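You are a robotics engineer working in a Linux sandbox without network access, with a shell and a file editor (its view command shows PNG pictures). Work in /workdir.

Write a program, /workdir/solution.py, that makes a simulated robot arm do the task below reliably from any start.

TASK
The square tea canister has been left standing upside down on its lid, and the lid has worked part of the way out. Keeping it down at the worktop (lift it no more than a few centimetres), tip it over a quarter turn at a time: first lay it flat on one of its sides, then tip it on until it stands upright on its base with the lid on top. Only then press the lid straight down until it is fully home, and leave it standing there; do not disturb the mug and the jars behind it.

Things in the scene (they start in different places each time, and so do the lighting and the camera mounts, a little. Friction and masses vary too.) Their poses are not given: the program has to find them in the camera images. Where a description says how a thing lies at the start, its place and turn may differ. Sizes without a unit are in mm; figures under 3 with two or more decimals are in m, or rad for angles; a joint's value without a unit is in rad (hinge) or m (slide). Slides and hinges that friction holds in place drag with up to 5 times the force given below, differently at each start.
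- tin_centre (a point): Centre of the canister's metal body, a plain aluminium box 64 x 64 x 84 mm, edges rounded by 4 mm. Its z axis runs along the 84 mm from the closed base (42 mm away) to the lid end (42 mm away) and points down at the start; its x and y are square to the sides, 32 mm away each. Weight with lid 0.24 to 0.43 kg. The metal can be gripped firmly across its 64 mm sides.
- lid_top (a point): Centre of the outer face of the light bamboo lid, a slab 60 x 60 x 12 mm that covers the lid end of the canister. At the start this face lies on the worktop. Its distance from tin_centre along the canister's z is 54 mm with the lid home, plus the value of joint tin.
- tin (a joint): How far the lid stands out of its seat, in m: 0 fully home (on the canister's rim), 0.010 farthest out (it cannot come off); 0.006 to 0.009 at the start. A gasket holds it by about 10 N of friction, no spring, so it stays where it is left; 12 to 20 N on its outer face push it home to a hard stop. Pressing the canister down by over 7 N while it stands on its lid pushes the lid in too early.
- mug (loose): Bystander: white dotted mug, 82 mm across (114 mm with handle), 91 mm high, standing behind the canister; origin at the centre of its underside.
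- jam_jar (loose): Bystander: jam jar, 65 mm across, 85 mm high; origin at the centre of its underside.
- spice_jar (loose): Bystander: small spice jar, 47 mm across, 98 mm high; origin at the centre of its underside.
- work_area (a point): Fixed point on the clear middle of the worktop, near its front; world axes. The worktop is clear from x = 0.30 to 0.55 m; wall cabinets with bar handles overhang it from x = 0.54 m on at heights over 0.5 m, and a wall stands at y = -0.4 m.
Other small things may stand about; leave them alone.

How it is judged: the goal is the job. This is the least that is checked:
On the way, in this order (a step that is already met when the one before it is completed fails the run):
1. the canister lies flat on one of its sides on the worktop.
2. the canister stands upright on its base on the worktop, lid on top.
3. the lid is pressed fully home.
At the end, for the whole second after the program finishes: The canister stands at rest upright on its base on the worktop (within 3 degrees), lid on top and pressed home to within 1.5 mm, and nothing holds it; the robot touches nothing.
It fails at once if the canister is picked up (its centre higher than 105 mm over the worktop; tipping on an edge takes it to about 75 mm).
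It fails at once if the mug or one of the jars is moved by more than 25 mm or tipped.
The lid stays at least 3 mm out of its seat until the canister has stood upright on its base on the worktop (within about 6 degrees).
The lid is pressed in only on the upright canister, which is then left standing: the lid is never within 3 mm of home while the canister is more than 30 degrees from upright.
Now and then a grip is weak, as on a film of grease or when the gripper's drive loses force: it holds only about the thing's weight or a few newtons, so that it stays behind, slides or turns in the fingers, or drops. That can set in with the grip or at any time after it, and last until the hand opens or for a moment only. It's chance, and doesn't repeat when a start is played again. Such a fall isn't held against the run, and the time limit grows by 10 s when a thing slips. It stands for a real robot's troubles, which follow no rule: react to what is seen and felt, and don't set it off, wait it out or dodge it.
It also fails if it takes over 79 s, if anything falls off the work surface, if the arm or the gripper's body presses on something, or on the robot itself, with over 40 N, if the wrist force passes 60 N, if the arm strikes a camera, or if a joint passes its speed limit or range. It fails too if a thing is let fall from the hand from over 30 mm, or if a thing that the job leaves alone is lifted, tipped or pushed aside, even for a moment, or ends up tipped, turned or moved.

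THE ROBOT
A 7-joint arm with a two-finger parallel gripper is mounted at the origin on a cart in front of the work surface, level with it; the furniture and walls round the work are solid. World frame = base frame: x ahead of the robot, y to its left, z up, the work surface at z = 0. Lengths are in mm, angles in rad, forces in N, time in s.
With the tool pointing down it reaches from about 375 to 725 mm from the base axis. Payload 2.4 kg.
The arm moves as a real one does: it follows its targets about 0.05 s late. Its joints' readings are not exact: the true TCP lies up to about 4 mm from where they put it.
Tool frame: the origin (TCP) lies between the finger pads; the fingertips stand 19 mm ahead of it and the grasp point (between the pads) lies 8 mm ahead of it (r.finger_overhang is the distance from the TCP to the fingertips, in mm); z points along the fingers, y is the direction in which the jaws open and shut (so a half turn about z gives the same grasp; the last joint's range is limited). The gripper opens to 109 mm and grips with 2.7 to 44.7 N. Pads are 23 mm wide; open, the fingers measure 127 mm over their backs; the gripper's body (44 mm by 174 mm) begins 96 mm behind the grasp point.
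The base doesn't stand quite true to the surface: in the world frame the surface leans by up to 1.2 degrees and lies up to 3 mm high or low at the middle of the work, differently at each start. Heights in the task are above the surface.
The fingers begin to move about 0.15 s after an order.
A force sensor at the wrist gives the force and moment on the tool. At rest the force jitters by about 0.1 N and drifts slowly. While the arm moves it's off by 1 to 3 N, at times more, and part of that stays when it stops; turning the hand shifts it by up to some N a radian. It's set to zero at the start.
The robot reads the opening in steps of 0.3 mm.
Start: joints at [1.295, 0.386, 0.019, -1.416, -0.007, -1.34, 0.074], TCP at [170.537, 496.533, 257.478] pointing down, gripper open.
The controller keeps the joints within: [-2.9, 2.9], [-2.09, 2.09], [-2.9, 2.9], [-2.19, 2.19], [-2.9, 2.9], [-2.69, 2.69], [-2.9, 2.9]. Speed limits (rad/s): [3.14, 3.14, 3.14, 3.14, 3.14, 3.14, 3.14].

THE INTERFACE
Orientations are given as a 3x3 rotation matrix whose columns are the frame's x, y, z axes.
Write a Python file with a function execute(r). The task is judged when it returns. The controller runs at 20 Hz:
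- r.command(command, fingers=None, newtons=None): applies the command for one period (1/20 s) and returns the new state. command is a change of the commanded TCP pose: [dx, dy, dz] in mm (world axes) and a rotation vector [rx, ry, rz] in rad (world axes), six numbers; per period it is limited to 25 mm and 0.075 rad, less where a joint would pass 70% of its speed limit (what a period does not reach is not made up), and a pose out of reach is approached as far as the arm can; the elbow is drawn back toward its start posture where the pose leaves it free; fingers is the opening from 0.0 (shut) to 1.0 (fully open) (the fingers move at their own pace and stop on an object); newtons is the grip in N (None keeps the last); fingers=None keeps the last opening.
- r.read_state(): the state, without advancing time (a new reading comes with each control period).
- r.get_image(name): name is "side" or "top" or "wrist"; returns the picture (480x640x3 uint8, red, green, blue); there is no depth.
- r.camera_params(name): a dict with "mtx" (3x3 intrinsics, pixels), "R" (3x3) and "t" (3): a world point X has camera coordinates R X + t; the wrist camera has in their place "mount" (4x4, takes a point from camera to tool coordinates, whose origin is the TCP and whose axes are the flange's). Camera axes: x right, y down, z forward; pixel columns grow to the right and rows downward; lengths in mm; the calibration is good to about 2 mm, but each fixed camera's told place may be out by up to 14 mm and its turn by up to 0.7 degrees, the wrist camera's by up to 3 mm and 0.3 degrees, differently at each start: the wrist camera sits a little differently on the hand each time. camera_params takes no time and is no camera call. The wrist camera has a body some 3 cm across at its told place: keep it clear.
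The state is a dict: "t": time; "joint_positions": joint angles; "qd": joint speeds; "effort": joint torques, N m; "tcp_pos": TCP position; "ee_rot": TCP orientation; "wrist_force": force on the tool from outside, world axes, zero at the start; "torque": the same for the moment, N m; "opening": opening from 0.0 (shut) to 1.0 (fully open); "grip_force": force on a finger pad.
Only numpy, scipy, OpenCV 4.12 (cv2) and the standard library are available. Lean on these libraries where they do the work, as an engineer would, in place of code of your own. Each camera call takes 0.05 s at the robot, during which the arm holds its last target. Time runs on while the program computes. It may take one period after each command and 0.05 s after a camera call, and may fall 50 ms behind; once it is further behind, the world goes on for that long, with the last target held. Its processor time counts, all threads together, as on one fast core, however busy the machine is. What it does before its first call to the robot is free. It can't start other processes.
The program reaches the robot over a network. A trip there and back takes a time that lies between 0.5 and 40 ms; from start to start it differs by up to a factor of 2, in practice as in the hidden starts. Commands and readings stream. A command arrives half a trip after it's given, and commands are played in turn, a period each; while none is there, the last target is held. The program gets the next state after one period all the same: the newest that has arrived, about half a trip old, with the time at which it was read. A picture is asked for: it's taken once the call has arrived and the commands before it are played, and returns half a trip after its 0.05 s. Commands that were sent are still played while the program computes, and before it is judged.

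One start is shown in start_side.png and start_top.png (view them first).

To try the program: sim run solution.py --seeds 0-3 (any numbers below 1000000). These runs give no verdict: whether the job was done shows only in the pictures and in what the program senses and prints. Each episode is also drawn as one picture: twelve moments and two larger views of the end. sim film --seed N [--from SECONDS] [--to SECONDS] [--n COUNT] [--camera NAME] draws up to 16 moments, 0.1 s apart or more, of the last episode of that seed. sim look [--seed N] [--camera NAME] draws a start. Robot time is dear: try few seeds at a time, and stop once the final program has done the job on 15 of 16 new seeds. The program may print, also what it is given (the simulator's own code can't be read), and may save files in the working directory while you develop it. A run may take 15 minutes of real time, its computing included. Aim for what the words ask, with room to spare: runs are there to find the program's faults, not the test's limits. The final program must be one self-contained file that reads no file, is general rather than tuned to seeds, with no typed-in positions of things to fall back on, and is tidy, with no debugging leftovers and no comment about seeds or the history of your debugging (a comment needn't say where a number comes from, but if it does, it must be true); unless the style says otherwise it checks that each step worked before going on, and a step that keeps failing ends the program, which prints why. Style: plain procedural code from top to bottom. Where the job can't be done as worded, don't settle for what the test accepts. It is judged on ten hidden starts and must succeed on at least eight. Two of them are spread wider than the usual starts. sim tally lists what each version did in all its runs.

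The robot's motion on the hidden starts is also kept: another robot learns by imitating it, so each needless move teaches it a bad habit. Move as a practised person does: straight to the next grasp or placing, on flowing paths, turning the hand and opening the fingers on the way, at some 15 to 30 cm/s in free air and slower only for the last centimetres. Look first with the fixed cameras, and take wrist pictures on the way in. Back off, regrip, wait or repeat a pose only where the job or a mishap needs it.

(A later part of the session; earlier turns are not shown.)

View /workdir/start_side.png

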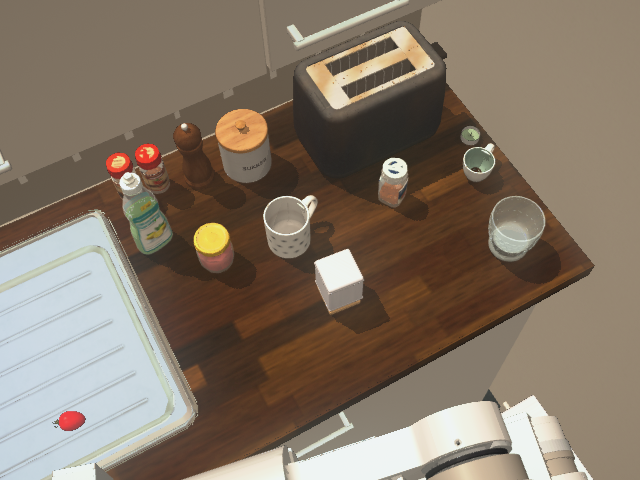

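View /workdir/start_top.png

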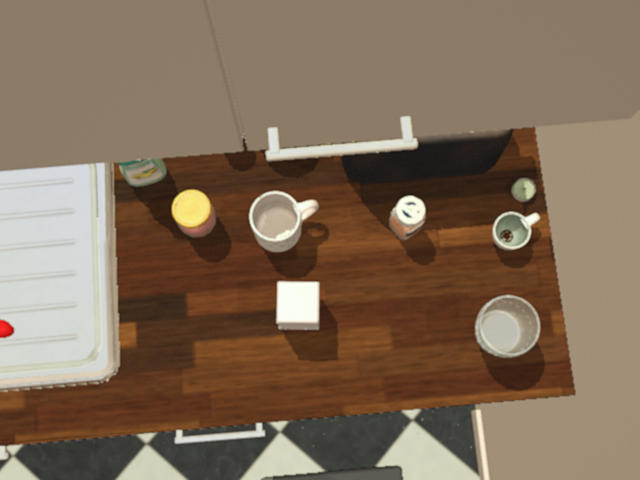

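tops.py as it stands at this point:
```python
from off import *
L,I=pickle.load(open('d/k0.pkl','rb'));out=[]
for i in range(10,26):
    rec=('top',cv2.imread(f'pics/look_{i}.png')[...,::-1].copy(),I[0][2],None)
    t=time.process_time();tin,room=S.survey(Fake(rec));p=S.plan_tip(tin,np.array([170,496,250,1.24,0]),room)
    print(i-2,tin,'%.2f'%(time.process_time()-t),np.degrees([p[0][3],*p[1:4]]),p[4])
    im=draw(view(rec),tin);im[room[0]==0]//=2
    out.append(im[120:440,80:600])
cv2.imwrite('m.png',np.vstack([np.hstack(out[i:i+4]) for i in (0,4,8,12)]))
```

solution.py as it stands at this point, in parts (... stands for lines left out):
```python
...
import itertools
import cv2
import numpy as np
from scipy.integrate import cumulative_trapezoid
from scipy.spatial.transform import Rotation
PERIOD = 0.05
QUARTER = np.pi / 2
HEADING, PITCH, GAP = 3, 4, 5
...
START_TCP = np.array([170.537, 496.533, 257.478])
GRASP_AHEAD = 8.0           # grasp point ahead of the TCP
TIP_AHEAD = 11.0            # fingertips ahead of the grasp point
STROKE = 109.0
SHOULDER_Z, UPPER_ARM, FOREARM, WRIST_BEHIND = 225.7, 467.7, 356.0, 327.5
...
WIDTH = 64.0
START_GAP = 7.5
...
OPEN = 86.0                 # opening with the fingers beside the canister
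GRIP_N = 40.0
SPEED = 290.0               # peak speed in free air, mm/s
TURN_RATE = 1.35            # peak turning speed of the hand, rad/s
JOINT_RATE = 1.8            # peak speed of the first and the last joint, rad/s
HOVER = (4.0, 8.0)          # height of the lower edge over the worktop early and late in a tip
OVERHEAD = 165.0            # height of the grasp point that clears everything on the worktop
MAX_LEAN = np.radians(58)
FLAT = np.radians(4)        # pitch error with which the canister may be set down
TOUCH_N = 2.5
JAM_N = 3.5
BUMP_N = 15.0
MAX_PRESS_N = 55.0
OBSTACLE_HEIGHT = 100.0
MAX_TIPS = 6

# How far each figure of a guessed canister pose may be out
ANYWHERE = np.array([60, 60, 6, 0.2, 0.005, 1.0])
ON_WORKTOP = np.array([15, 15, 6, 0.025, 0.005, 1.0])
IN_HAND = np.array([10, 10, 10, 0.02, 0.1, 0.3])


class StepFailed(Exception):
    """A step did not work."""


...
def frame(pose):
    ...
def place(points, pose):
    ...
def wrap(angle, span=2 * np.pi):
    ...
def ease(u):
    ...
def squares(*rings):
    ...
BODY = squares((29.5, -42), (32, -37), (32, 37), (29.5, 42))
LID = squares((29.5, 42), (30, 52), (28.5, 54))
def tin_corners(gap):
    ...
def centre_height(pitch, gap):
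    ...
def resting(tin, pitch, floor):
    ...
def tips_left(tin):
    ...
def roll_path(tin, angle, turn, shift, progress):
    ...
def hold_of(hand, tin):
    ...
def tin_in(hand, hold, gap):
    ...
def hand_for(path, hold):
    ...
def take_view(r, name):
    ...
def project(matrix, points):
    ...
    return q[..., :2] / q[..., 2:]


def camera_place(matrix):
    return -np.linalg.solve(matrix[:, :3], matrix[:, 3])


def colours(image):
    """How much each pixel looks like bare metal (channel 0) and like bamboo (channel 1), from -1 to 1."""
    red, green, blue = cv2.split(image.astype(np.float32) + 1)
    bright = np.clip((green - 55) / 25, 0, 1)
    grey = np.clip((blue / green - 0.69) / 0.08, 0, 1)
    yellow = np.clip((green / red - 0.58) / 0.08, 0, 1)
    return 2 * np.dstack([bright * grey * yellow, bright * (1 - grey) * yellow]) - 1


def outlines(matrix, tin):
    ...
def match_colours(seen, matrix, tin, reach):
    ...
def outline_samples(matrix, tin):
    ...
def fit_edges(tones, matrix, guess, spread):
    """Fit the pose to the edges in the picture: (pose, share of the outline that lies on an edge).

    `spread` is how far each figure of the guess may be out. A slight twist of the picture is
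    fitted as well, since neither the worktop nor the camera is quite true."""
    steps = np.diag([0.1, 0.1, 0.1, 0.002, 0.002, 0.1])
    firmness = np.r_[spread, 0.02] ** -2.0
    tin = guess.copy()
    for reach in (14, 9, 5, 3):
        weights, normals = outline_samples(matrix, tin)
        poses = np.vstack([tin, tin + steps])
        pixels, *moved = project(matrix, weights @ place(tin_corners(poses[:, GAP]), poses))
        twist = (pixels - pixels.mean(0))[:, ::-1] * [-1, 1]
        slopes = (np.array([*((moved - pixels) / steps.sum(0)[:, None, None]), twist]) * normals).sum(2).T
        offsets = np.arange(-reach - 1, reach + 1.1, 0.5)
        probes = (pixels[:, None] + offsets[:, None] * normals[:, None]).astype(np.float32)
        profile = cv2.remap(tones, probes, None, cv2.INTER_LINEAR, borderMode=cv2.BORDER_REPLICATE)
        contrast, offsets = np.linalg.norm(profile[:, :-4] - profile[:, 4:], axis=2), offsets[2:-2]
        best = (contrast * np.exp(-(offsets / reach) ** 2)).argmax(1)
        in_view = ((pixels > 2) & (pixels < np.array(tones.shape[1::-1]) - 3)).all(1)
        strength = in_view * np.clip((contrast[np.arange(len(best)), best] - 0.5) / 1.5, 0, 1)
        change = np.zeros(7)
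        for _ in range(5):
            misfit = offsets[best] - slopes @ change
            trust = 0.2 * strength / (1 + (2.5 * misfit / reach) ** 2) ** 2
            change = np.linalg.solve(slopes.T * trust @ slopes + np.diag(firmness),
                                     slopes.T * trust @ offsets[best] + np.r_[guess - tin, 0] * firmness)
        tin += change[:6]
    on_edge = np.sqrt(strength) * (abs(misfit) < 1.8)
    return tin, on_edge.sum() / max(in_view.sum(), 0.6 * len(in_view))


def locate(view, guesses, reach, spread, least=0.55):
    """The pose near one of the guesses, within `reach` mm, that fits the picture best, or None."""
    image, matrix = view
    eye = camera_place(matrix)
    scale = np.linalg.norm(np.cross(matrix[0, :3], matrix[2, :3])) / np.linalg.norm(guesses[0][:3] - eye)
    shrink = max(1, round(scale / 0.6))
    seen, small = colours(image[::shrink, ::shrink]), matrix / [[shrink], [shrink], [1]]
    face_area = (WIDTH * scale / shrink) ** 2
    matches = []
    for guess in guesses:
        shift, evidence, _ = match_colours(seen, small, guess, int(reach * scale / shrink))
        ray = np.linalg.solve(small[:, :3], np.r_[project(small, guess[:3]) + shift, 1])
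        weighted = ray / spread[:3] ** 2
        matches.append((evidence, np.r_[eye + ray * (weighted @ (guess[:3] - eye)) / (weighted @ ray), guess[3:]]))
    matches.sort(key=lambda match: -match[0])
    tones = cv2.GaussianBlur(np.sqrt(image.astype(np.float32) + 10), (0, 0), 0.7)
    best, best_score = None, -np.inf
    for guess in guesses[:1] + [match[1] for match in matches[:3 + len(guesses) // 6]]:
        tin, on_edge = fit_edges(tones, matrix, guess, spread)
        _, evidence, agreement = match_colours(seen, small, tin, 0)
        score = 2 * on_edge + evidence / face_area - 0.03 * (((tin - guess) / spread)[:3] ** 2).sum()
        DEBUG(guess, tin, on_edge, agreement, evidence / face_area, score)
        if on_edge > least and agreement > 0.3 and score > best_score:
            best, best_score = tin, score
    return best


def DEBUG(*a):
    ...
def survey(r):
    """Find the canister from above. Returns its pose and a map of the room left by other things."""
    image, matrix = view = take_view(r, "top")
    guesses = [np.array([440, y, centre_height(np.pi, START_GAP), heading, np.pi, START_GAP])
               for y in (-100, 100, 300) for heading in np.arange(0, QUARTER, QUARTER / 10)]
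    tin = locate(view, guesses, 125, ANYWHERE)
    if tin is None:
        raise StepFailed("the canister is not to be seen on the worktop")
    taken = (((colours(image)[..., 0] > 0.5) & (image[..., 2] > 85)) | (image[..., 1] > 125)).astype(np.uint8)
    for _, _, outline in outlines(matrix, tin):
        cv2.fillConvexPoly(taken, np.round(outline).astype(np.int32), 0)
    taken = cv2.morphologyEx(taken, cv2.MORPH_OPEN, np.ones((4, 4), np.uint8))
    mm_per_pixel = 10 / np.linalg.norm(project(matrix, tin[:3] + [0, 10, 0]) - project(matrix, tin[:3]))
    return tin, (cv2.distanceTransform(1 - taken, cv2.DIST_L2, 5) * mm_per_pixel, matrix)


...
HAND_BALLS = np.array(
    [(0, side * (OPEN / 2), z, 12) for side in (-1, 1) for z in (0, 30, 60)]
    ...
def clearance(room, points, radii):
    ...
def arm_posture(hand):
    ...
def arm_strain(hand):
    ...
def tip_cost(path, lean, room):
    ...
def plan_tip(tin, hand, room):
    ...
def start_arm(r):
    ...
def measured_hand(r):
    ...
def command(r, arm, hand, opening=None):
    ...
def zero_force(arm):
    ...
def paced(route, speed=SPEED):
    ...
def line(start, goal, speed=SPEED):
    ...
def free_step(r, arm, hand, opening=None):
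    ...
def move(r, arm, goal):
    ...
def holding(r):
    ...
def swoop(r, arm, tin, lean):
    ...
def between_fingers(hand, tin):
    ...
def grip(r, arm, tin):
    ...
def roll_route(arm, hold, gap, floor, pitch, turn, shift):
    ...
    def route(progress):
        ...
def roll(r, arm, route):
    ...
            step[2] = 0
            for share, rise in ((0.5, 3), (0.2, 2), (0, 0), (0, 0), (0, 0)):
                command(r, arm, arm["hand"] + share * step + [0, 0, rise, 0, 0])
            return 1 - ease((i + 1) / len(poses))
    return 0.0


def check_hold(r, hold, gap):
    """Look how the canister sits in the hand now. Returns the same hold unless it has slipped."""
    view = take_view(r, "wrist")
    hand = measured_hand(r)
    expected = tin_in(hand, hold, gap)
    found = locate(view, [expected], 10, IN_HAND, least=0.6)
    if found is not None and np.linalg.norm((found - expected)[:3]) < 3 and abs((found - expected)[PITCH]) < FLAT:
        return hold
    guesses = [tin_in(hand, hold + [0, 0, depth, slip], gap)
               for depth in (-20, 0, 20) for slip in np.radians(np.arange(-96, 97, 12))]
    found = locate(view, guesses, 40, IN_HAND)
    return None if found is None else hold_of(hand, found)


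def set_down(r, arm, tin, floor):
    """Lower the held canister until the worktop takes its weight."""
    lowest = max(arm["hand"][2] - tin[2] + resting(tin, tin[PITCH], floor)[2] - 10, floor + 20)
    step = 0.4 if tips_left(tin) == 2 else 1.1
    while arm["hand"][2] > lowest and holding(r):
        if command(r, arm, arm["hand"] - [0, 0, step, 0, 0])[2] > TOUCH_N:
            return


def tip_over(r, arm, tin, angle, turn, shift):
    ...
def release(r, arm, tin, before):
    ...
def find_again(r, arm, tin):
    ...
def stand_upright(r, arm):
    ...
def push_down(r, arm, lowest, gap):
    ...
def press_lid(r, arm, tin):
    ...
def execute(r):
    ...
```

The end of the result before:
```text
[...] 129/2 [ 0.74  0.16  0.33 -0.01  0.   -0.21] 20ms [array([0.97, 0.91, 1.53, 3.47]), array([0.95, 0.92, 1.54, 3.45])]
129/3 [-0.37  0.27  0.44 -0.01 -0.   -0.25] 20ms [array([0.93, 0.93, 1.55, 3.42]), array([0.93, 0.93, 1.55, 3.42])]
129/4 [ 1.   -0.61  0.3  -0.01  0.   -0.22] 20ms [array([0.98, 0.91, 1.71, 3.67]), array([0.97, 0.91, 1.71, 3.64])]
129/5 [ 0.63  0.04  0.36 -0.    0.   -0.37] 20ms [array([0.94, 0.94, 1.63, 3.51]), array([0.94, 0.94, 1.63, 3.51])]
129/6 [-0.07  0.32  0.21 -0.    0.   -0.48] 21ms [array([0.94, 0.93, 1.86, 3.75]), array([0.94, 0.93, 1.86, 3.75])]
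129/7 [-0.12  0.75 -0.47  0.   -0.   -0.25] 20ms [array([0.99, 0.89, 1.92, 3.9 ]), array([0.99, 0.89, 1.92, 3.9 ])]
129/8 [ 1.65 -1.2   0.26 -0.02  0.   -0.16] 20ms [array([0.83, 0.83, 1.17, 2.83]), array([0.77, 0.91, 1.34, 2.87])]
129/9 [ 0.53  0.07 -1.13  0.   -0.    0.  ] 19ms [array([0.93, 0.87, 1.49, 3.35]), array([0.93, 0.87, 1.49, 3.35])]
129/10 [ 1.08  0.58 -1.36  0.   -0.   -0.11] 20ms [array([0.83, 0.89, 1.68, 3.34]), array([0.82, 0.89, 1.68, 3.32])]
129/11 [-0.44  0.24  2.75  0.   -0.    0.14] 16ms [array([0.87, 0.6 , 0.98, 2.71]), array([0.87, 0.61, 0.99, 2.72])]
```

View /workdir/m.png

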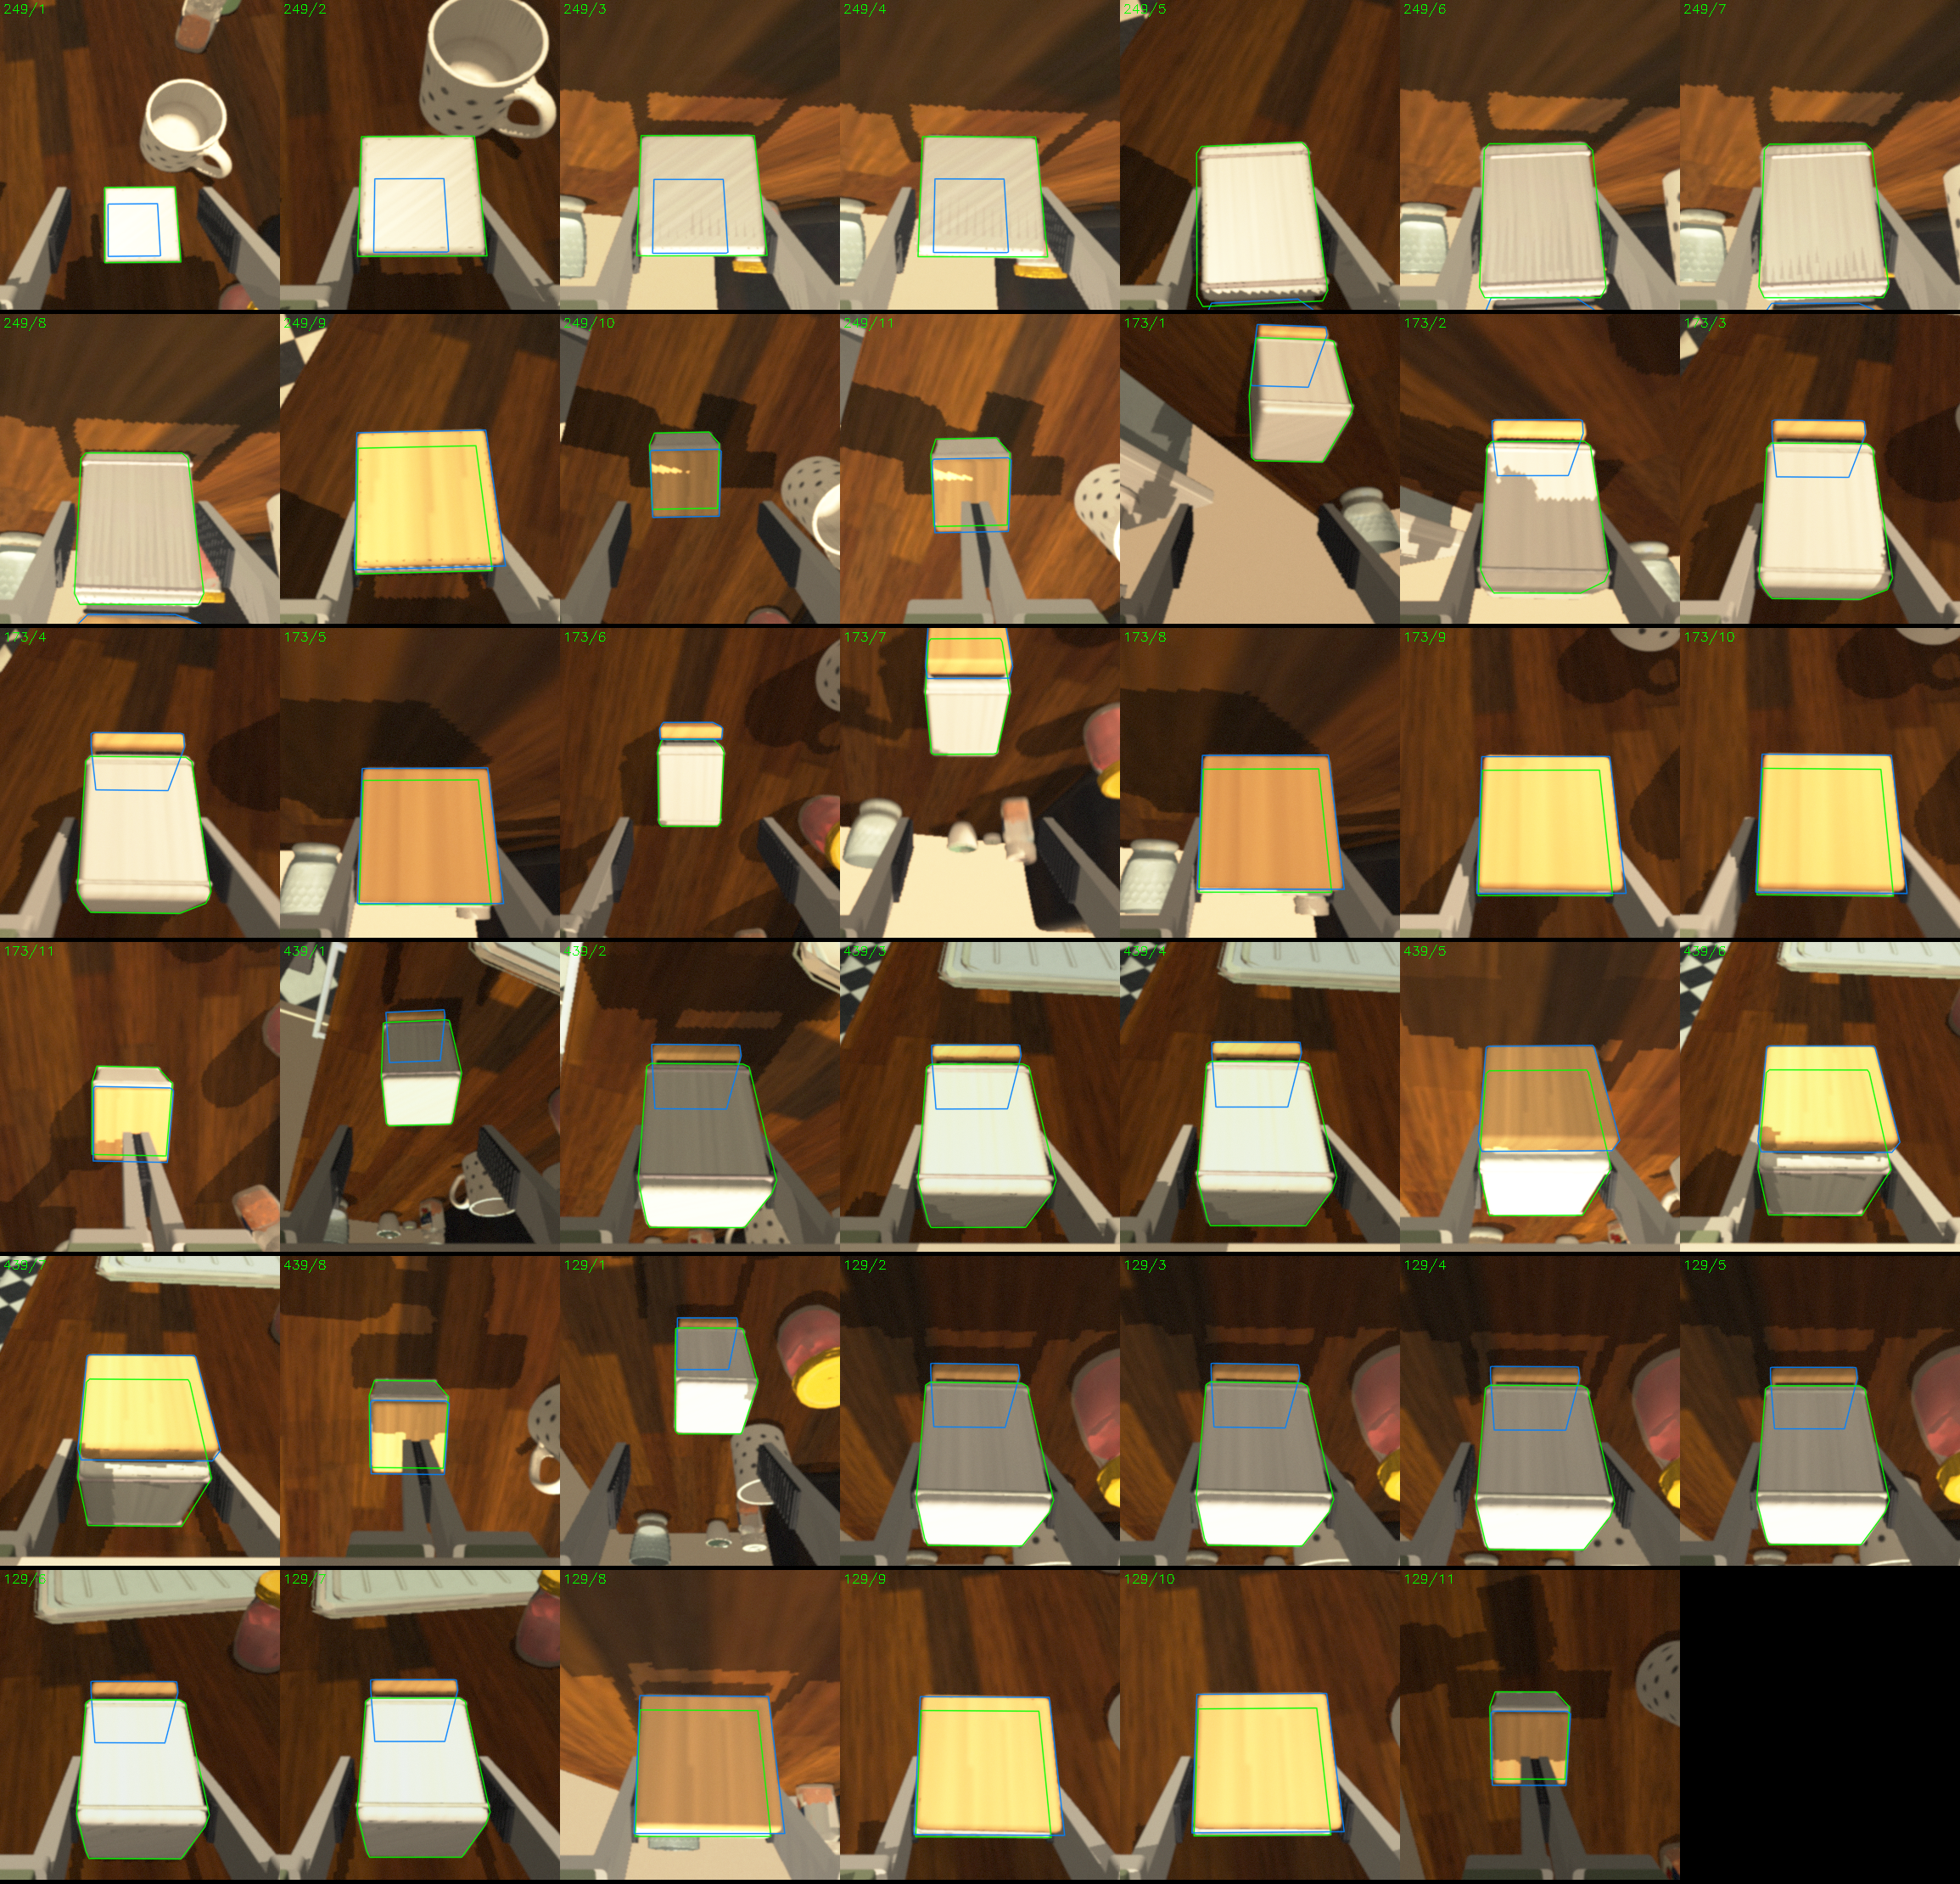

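```bash
cd /workdir; cat > stress.py <<'E'
from data import *
rng=np.random.default_rng(0);bad=0;n2=bad2=0;T=[];E=[]
for n,rec,t in D:
    v=view(rec);t=S.locate(v,[t],15,S.ON_WORKTOP);hand=S.measured_hand(Fake(rec));u=np.array([np.cos(t[3]),np.sin(t[3])])
    floor=t[2]-S.centre_height(t[4],t[5]);near=np.linalg.norm(hand[:3]-t[:3])<20
    for k in range(3):
        g=t.copy();g[:2]+=u*rng.uniform(-25,25)+rng.normal(0,2,2);g[3]+=rng.normal(0,.015)
        gs=[S.resting(g,t[4]+(q+k-1)*Q,floor+rng.normal(0,3)) for q in (-1,0,1)]
        f=S.locate(v,gs,30,S.ON_WORKTOP)
        if f is None or abs(f[4]-t[4])>.1 or np.linalg.norm((f-t)[:3])>6: bad+=1;print('face',n,k,None if f is None else f-t)
    if near:
        h=S.hold_of(hand,t)
        if S.check_hold(Fake(rec),h,t[5]) is not h: print('false slip',n,S.check_hold(Fake(rec),h,t[5])-h)
        for k in range(4):
            d=np.r_[rng.uniform(-20,20),0,rng.uniform(-20,20),rng.uniform(-1.4,1.4)]*(1 if k else .25)
            t0=time.process_time();f=S.check_hold(Fake(rec),h+d,t[5]);T.append(time.process_time()-t0);n2+=1
            if f is not None:E.append(f-h)
            if f is None or abs(f[3]-h[3])>.1 or np.linalg.norm((f-h)[:3])>7: bad2+=1;print('hand',n,d,None if f is None else f-h)
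    elif abs(hand[4])<.1:
        m=t[:2]+rng.uniform(-50,50,2)
        gs=[S.resting(np.r_[m,0,a,0,t[5]],p,floor) for a in np.radians(np.arange(0,180,12)) for p in np.arange(4)*Q]
        t0=time.process_time();f=S.locate(v,gs,110,S.ANYWHERE);print('wide',n,None if f is None else f-t,time.process_time()-t0)
print(bad,len(D)*3,bad2,n2,np.mean(T),np.median(np.abs(E),0))
E
export OMP_NUM_THREADS=1 OPENBLAS_NUM_THREADS=1; python3 stress.py; python3 tops.py
```

```text
hand 249/3 [ 4.95  0.    4.49 -0.03] [ 1.92 -0.4  -3.01 -0.1 ]
hand 249/3 [10.31  0.   -0.1   0.08] [ 1.81  0.11 20.97 -0.96]
hand 249/3 [ 8.45  0.   17.28 -1.08] [12.44 14.02 44.09 -0.13]
face 249/4 2 [-5.42  5.99  3.27  0.01 -0.    0.  ]
hand 249/4 [ 1.14  0.   -4.72  0.15] [ 1.38  4.   18.06  1.34]
face 249/5 0 [ 0.59  4.05 -7.78 -0.02  0.    0.11]
face 249/5 2 [ 0.35  3.84 -7.73  0.01  0.    0.16]
false slip 249/5 [-1.52  0.62  2.43  0.19]
hand 249/5 [-0.93  0.    4.1  -0.32] [-0.8  -2.59  1.77 -0.95]
hand 249/5 [12.91  0.   -3.38  0.92] [ 4.73 -2.78 -1.7  -0.27]
hand 249/5 [-19.6    0.    -5.4   -1.18] [-2.12 -2.32 -7.84  0.05]
hand 249/5 [ 6.1   0.   -9.05  0.57] [-0.99 -3.14  0.9   0.25]
face 249/6 0 [-6.81  8.54  3.99  0.01  0.    0.  ]
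face 249/6 1 [-7.02  8.59  4.04  0.    0.    0.  ]
hand 249/6 [ 14.43   0.   -10.11  -1.  ] [0.36 2.69 8.31 0.19]
hand 249/6 [ 6.8   0.    8.58 -0.93] [0.64 2.23 6.66 0.11]
hand 249/6 [-4.18  0.   16.41  0.17] [ 2.01 -0.02 12.32 -1.1 ]
face 249/7 0 [-4.79  4.36  2.43  0.    0.    0.  ]
face 249/7 1 [ 1.85 -4.65  3.39 -0.01 -0.   -0.44]
face 249/7 2 [ 3.12 -5.14  3.33  0.02  0.   -0.35]
hand 249/7 [-4.37  0.    2.26 -0.29] [0.58 3.3  6.28 0.16]
hand 249/7 [-4.2   0.   14.94 -0.08] [ 1.3   0.69  7.4  -1.1 ]
hand 249/7 [16.5   0.   10.64  1.16] [ 1.37 -0.17 -3.2  -0.15]
hand 249/7 [-14.9    0.   -17.06  -1.2 ] [ 0.87 -0.09 -2.83 -0.11]
face 249/8 0 [-13.28  16.54   9.95  -0.02  -3.14  -0.09]
hand 249/8 [1.03 0.   1.55 0.29] [ 1.7   0.11  0.59 -0.15]
false slip 249/9 [-0.77 -0.08 -0.08  0.02]
hand 249/9 [10.14  0.   16.55 -0.07] [ 4.89 -0.15 -1.95 -0.12]
hand 249/9 [14.55  0.    8.06 -0.58] [ 5.43 -0.16 -2.48 -0.13]
wide 249/10 [-0.09  0.    0.11 -0.01  0.    0.01] 0.3215303970000001
wide 249/11 [-0.08  0.08  0.55 -1.57  0.    0.07] 0.38046967300000034
wide 173/6 [-0.26  0.06  0.1  -0.01  0.   -0.2 ] 0.31904351800000086
face 173/8 0 None
face 173/9 2 None
false slip 173/9 [-1.78 -0.14  0.36  0.05]
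false slip 173/10 [-1.52 -0.1   0.61  0.05]
wide 173/11 [-0.09  0.07  0.36  1.57  0.    0.09] 0.3835554419999987
hand 439/2 [13.2   0.    0.96  1.28] [13.2   0.    0.96  1.28]
face 439/4 2 [  2.8  -11.75  11.24   0.     0.    -0.94]
wide 439/8 [ 0.1  -0.07 -0.23  0.01 -0.    0.08] 0.3559009230000001
hand 129/6 [17.93  0.   -7.51  0.72] [17.93  0.   -7.51  0.72]
face 129/8 1 None
face 129/8 2 None
false slip 129/9 [-1.66 -0.16  0.54  0.05]
false slip 129/10 [-1.46 -0.14  0.25  0.04]
wide 129/11 [-0.02  0.14  0.11  0.    0.    0.02] 0.3716546269999981
14 123 20 120 0.24411381579999988 [0.69 0.14 0.4  0.03]
8 [428.04 103.59  62.52   1.06   3.14   7.5 ] 0.31 [ 60.83  55.   -90.    35.  ] [30. 30.]
9 [505.27  93.26  61.74   1.45   3.14   7.5 ] 0.29 [ 83.34  35.   -90.     0.  ] [-30.  30.]
10 [462.83 161.35  61.55   0.61   3.14   7.5 ] 0.30 [125.08  45.   -90.   -35.  ] [-30.   0.]
11 [433.45  76.39  61.93   0.79   3.14   7.5 ] 0.29 [ 45.24  35.   -90.    55.  ] [60. 30.]
12 [554.98 240.08  62.32  -0.13   3.14   7.5 ] 0.29 [ 82.61  35.   -90.     0.  ] [-60. -60.]
13 [498.35 221.24  61.74  -0.06   3.14   7.5 ] 0.29 [ 86.78  35.   -90.    18.  ] [-60. -30.]
14 [492.46 -66.94  62.13   1.39   3.14   7.5 ] 0.30 [ 79.6 -35.   90.   18. ] [-30.   0.]
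15 [478.87 110.69  61.17   1.14   3.14   7.5 ] 0.28 [ 65.5  45.  -90.   18. ] [0. 0.]
16 [519.32  92.08  62.12   1.53   3.14   7.5 ] 0.28 [ 87.79  35.   -90.     0.  ] [-30.  30.]
17 [479.2   81.62  62.16   1.66   3.14   7.5 ] 0.29 [ 95.28  45.   -90.   -18.  ] [ 0. 30.]
18 [498.33   7.9   62.28   1.58   3.14   7.5 ] 0.28 [ 90.42 -45.    90.    18.  ] [-30.   0.]
19 [433.64 168.44  61.49   0.34   3.14   7.5 ] 0.30 [109.64  45.   -90.   -18.  ] [0. 0.]
20 [459.08  -2.85  62.17  -0.01   3.14   7.5 ] 0.30 [ 89.18 -45.    90.    18.  ] [0. 0.]
21 [489.85 107.87  61.65   0.63   3.14   7.5 ] 0.30 [126.02  45.   -90.   -55.  ] [-30.   0.]
22 [502.26  17.19  62.11   0.26   3.14   7.5 ] 0.29 [104.62 -35.    90.     0.  ] [-30. -60.]
23 [512.75 149.5   61.95  -0.19   3.14   7.5 ] 0.30 [ 78.92  35.   -90.    18.  ] [-30.   0.]
```

```bash
cd /workdir; python3 - <<'E'
s=open('solution.py').read()
def rep(a,b):
    global s
    assert s.count(a)==1,a
    s=s.replace(a,b)
rep("IN_HAND = np.array([10, 10, 10, 0.02, 0.1, 0.3])","STILL_HELD = np.array([6, 6, 6, 0.02, 0.01, 0.3])\nSLIPPED = np.array([10, 10, 6, 0.02, 0.1, 0.3])")
rep('''    for reach in (14, 9, 5, 3):
''','''    for reach in np.maximum(np.round(np.array([8, 5, 3, 1.5]) * pixels_per_mm(matrix, guess)), 2):
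''')
rep('''        contrast, offsets = np.linalg.norm(profile[:, :-4] - profile[:, 4:], axis=2), offsets[2:-2]
''','''        drop, offsets = profile[:, :-4] - profile[:, 4:], offsets[2:-2]
        contrast = np.linalg.norm(drop, axis=2) + 0.2 * drop.sum(2)  # mostly paler than what is behind it
''')
rep("best] - 0.5) / 1.5, 0, 1)","best] - 0.7) / 1.5, 0, 1)")
rep('''    scale = np.linalg.norm(np.cross(matrix[0, :3], matrix[2, :3])) / np.linalg.norm(guesses[0][:3] - eye)
''','''    scale = pixels_per_mm(matrix, guesses[0])
''')
rep('''def colours(image):''','''def pixels_per_mm(matrix, tin):
    return np.linalg.norm(np.cross(matrix[0, :3], matrix[2, :3])) / np.linalg.norm(tin[:3] - camera_place(matrix))


def colours(image):''')
rep('''    mm_per_pixel = 10 / np.linalg.norm(project(matrix, tin[:3] + [0, 10, 0]) - project(matrix, tin[:3]))
''','')
rep("cv2.DIST_L2, 5) * mm_per_pixel, matrix)","cv2.DIST_L2, 5) / pixels_per_mm(matrix, tin), matrix)")
rep("spread, least=0.55):","spread):")
rep("on_edge > least and agreement > 0.3","on_edge > 0.55 and agreement > 0.35")
a=s.index('def check_hold');b=s.index('def set_down')
s=s[:a]+'''def check_hold(r, hold, gap, floor, pitches):
    """Look how the canister sits in the hand now. Returns the same hold unless it has slipped."""
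    view = take_view(r, "wrist")
    hand = measured_hand(r)
    expected = tin_in(hand, hold, gap)
    found = locate(view, [expected], 10, STILL_HELD)
    if found is not None and np.linalg.norm((found - expected)[:3]) < 5:
        return hold
    along = np.r_[np.cos(hand[HEADING]), np.sin(hand[HEADING]), 0, 0, 0, 0]
    guesses = [resting(expected + offset * along, pitch, floor + 3)
               for offset in (0, -20, 20, -40, 40) for pitch in pitches]
    found = locate(view, guesses, 20, SLIPPED)
    return None if found is None else hold_of(hand, found)


'''+s[b:]
open('solution.py','w').write(s)
E
cat > stress.py <<'E'
from data import *
rng=np.random.default_rng(0);bad=0;n2=bad2=0;T=[];E=[];G=[]
for n,rec,t in D:
    v=view(rec);log=[];S.DEBUG=lambda *a:log.append(a);t=S.locate(v,[t],15,S.ON_WORKTOP);G.append(max(log,key=lambda a:a[-1])[2:4]);hand=S.measured_hand(Fake(rec));u=np.array([np.cos(t[3]),np.sin(t[3])])
    floor=t[2]-S.centre_height(t[4],t[5]);near=np.linalg.norm(hand[:3]-t[:3])<20
    for k in range(4):
        g=t.copy();g[:2]+=u*rng.uniform(-9,9)+rng.normal(0,2,2);g[3]+=rng.normal(0,.015);g[2]+=rng.uniform(-7,7)
        f=S.locate(v,[g],15,S.ON_WORKTOP)
        if f is None or np.linalg.norm((f-t)[:3])>3.5: bad+=1;print('local',n,k,None if f is None else f-t)
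    if near:
        h=S.hold_of(hand,t)
        for k in range(5):
            sg=1 if hand[4]>0 else -1
            d=np.r_[rng.uniform(-20,20),0,rng.uniform(-20,20),sg*rng.uniform(0,1.5)]*(0,.25,1,1,1)[k];log.clear()
            hh=h+d
            t0=time.process_time();f=S.check_hold(Fake(rec),hh,t[5],floor+rng.normal(0,3),t[4]+sg*np.linspace(0,Q,10));T.append(time.process_time()-t0);n2+=1
            if k==0 and f is not hh: print('FALSE SLIP',n)
            if f is not None:E.append(f-h)
            if f is None or abs(f[3]-h[3])>.2 or np.linalg.norm((f-h)[:3])>8: bad2+=1;print('hand',n,d,None if f is None else f-h,f is hh and [np.round(a[2:],2) for a in log])
print(bad,len(D)*4,bad2,n2,np.mean(T),np.median(np.abs(E),0),np.sort(G,0)[:8].T)
for f in lab:
    L,I=pickle.load(open(f'd/{f}.pkl','rb'));t=S.survey(Fake(I[0]))[0];w=S.locate(view(I[1]),[t],40,S.ANYWHERE);print(t,w-t)
E
export OMP_NUM_THREADS=1 OPENBLAS_NUM_THREADS=1; python3 stress.py; python3 tops.py
```

```text
hand 249/3 [-15.4    0.     9.16   1.39] [-1.16  2.54 16.23  1.45] False
hand 249/4 [12.72  0.    5.06  1.44] [ 1.08  4.16 18.91  1.36] False
local 249/5 0 [-1.68  2.97 -6.94  0.    0.    0.19]
local 249/5 1 [-1.32  1.65 -4.62  0.   -0.    0.11]
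local 249/5 2 [-1.61  3.05 -7.06 -0.    0.    0.21]
local 249/5 3 [-1.55  3.31 -7.33 -0.02  0.    0.21]
hand 249/5 [15.25  0.    0.43 -0.52] [ 3.48  4.55  9.99 -0.06] False
hand 249/6 [-0.    0.    9.76  0.27] [-0.    0.    9.76  0.27] [array([0.78, 0.88, 1.35, 2.9 ]), array([0.69, 0.9 , 1.38, 2.73])]
local 249/7 2 [ 2.13 -3.39  3.9  -0.    0.    0.62]
local 249/8 2 [-3.31  3.7   2.31 -0.02 -0.   -2.03]
local 249/8 3 [-1.25  3.    1.7  -0.03 -0.   -1.33]
hand 173/2 [ 2.6   0.   -3.9   0.23] [ 2.6   0.   -3.9   0.23] [array([0.74, 0.93, 1.44, 2.91]), array([0.74, 0.93, 1.43, 2.91])]
hand 129/2 [3.67 0.   0.19 0.28] [3.67 0.   0.19 0.28] [array([0.7 , 0.9 , 1.49, 2.9 ]), array([0.7 , 0.9 , 1.49, 2.9 ])]
hand 129/5 [ 3.18  0.   -2.54  0.32] [ 3.18  0.   -2.54  0.32] [array([0.7 , 0.9 , 1.51, 2.91]), array([0.74, 0.9 , 1.51, 2.97])]
hand 129/6 [ 6.34  0.    1.26 -0.63] [ 6.34  0.    1.26 -0.63] [array([0.56, 0.65, 1.43, 2.55]), array([0.55, 0.65, 1.43, 2.51])]
hand 129/7 [  2.64   0.   -18.91  -0.36] [  2.64   0.   -18.91  -0.36] [array([0.62, 0.77, 1.12, 2.34]), array([0.52, 0.85, 1.73, 2.73])]
7 164 9 150 0.18382125719333345 [0.22 0.07 0.17 0.01] [[0.71 0.75 0.78 0.79 0.79 0.81 0.83 0.85]
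 [0.54 0.61 0.62 0.67 0.83 0.85 0.86 0.87]]
[531.53 -57.95  61.94  -0.12   3.14   7.5 ] [ 0.14  2.39  1.04 -0.03 -0.    0.  ]
[416.38  65.76  61.81   0.88   3.14   7.5 ] [ 18.02 -10.26  -2.58  -0.03  -0.    -0.02]
[384.95 238.63  61.65   0.35   3.14   7.5 ] [ 2.81 -6.15  3.62  0.05 -0.    0.3 ]
[531.95 231.25  62.33  -0.08   3.14   7.5 ] [  2.35 -14.56   0.9   -0.04   0.    -0.02]
8 [429.16 103.04  61.81   1.12   3.14   7.5 ] 0.32 [ 64.31  55.   -90.    18.  ] [60. 30.]
9 [505.63  93.27  61.68   1.41   3.14   7.5 ] 0.30 [ 81.05  35.   -90.    18.  ] [-30.  30.]
10 [462.87 161.5   61.59   0.62   3.14   7.5 ] 0.31 [125.45  45.   -90.   -35.  ] [-30.   0.]
11 [433.72  76.85  61.54   0.86   3.14   7.5 ] 0.29 [ 49.27  45.   -90.    35.  ] [60. 30.]
12 [555.15 240.02  62.08   1.43   3.14   7.5 ] 0.31 [ 81.99  35.   -90.     0.  ] [-60. -60.]
13 [498.29 221.8   61.85   1.42   3.14   7.5 ] 0.31 [ 81.48  35.   -90.    18.  ] [-30. -30.]
14 [492.8  -67.45  61.69   0.01   3.14   7.5 ] 0.32 [ 90.6 -35.   90.    0. ] [-30.   0.]
15 [475.16 111.13  61.69   1.15   3.14   7.5 ] 0.31 [ 65.76  45.   -90.    18.  ] [0. 0.]
16 [519.67  92.02  61.89  -0.02   3.14   7.5 ] 0.31 [ 88.64  35.   -90.     0.  ] [-60.  30.]
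17 [478.75  81.66  61.88   1.63   3.14   7.5 ] 0.30 [ 93.68  55.   -90.   -18.  ] [ 0. 30.]
18 [498.53   7.95  61.97   0.05   3.14   7.5 ] 0.29 [ 92.89 -45.    90.     0.  ] [-60. -60.]
19 [433.64 168.77  61.49   0.34   3.14   7.5 ] 0.32 [109.53  35.   -90.   -18.  ] [0. 0.]
20 [459.    -3.36  61.71  -0.01   3.14   7.5 ] 0.31 [ 89.7 -45.   90.    0. ] [  0. -60.]
21 [489.75 107.87  61.67   0.63   3.14   7.5 ] 0.31 [126.37  45.   -90.   -55.  ] [-30.   0.]
22 [502.34  17.19  61.86   0.25   3.14   7.5 ] 0.31 [104.43 -45.    90.     0.  ] [-30. -60.]
23 [512.96 149.41  61.86  -0.18   3.14   7.5 ] 0.31 [ 79.66  35.   -90.    18.  ] [-30.   0.]
```

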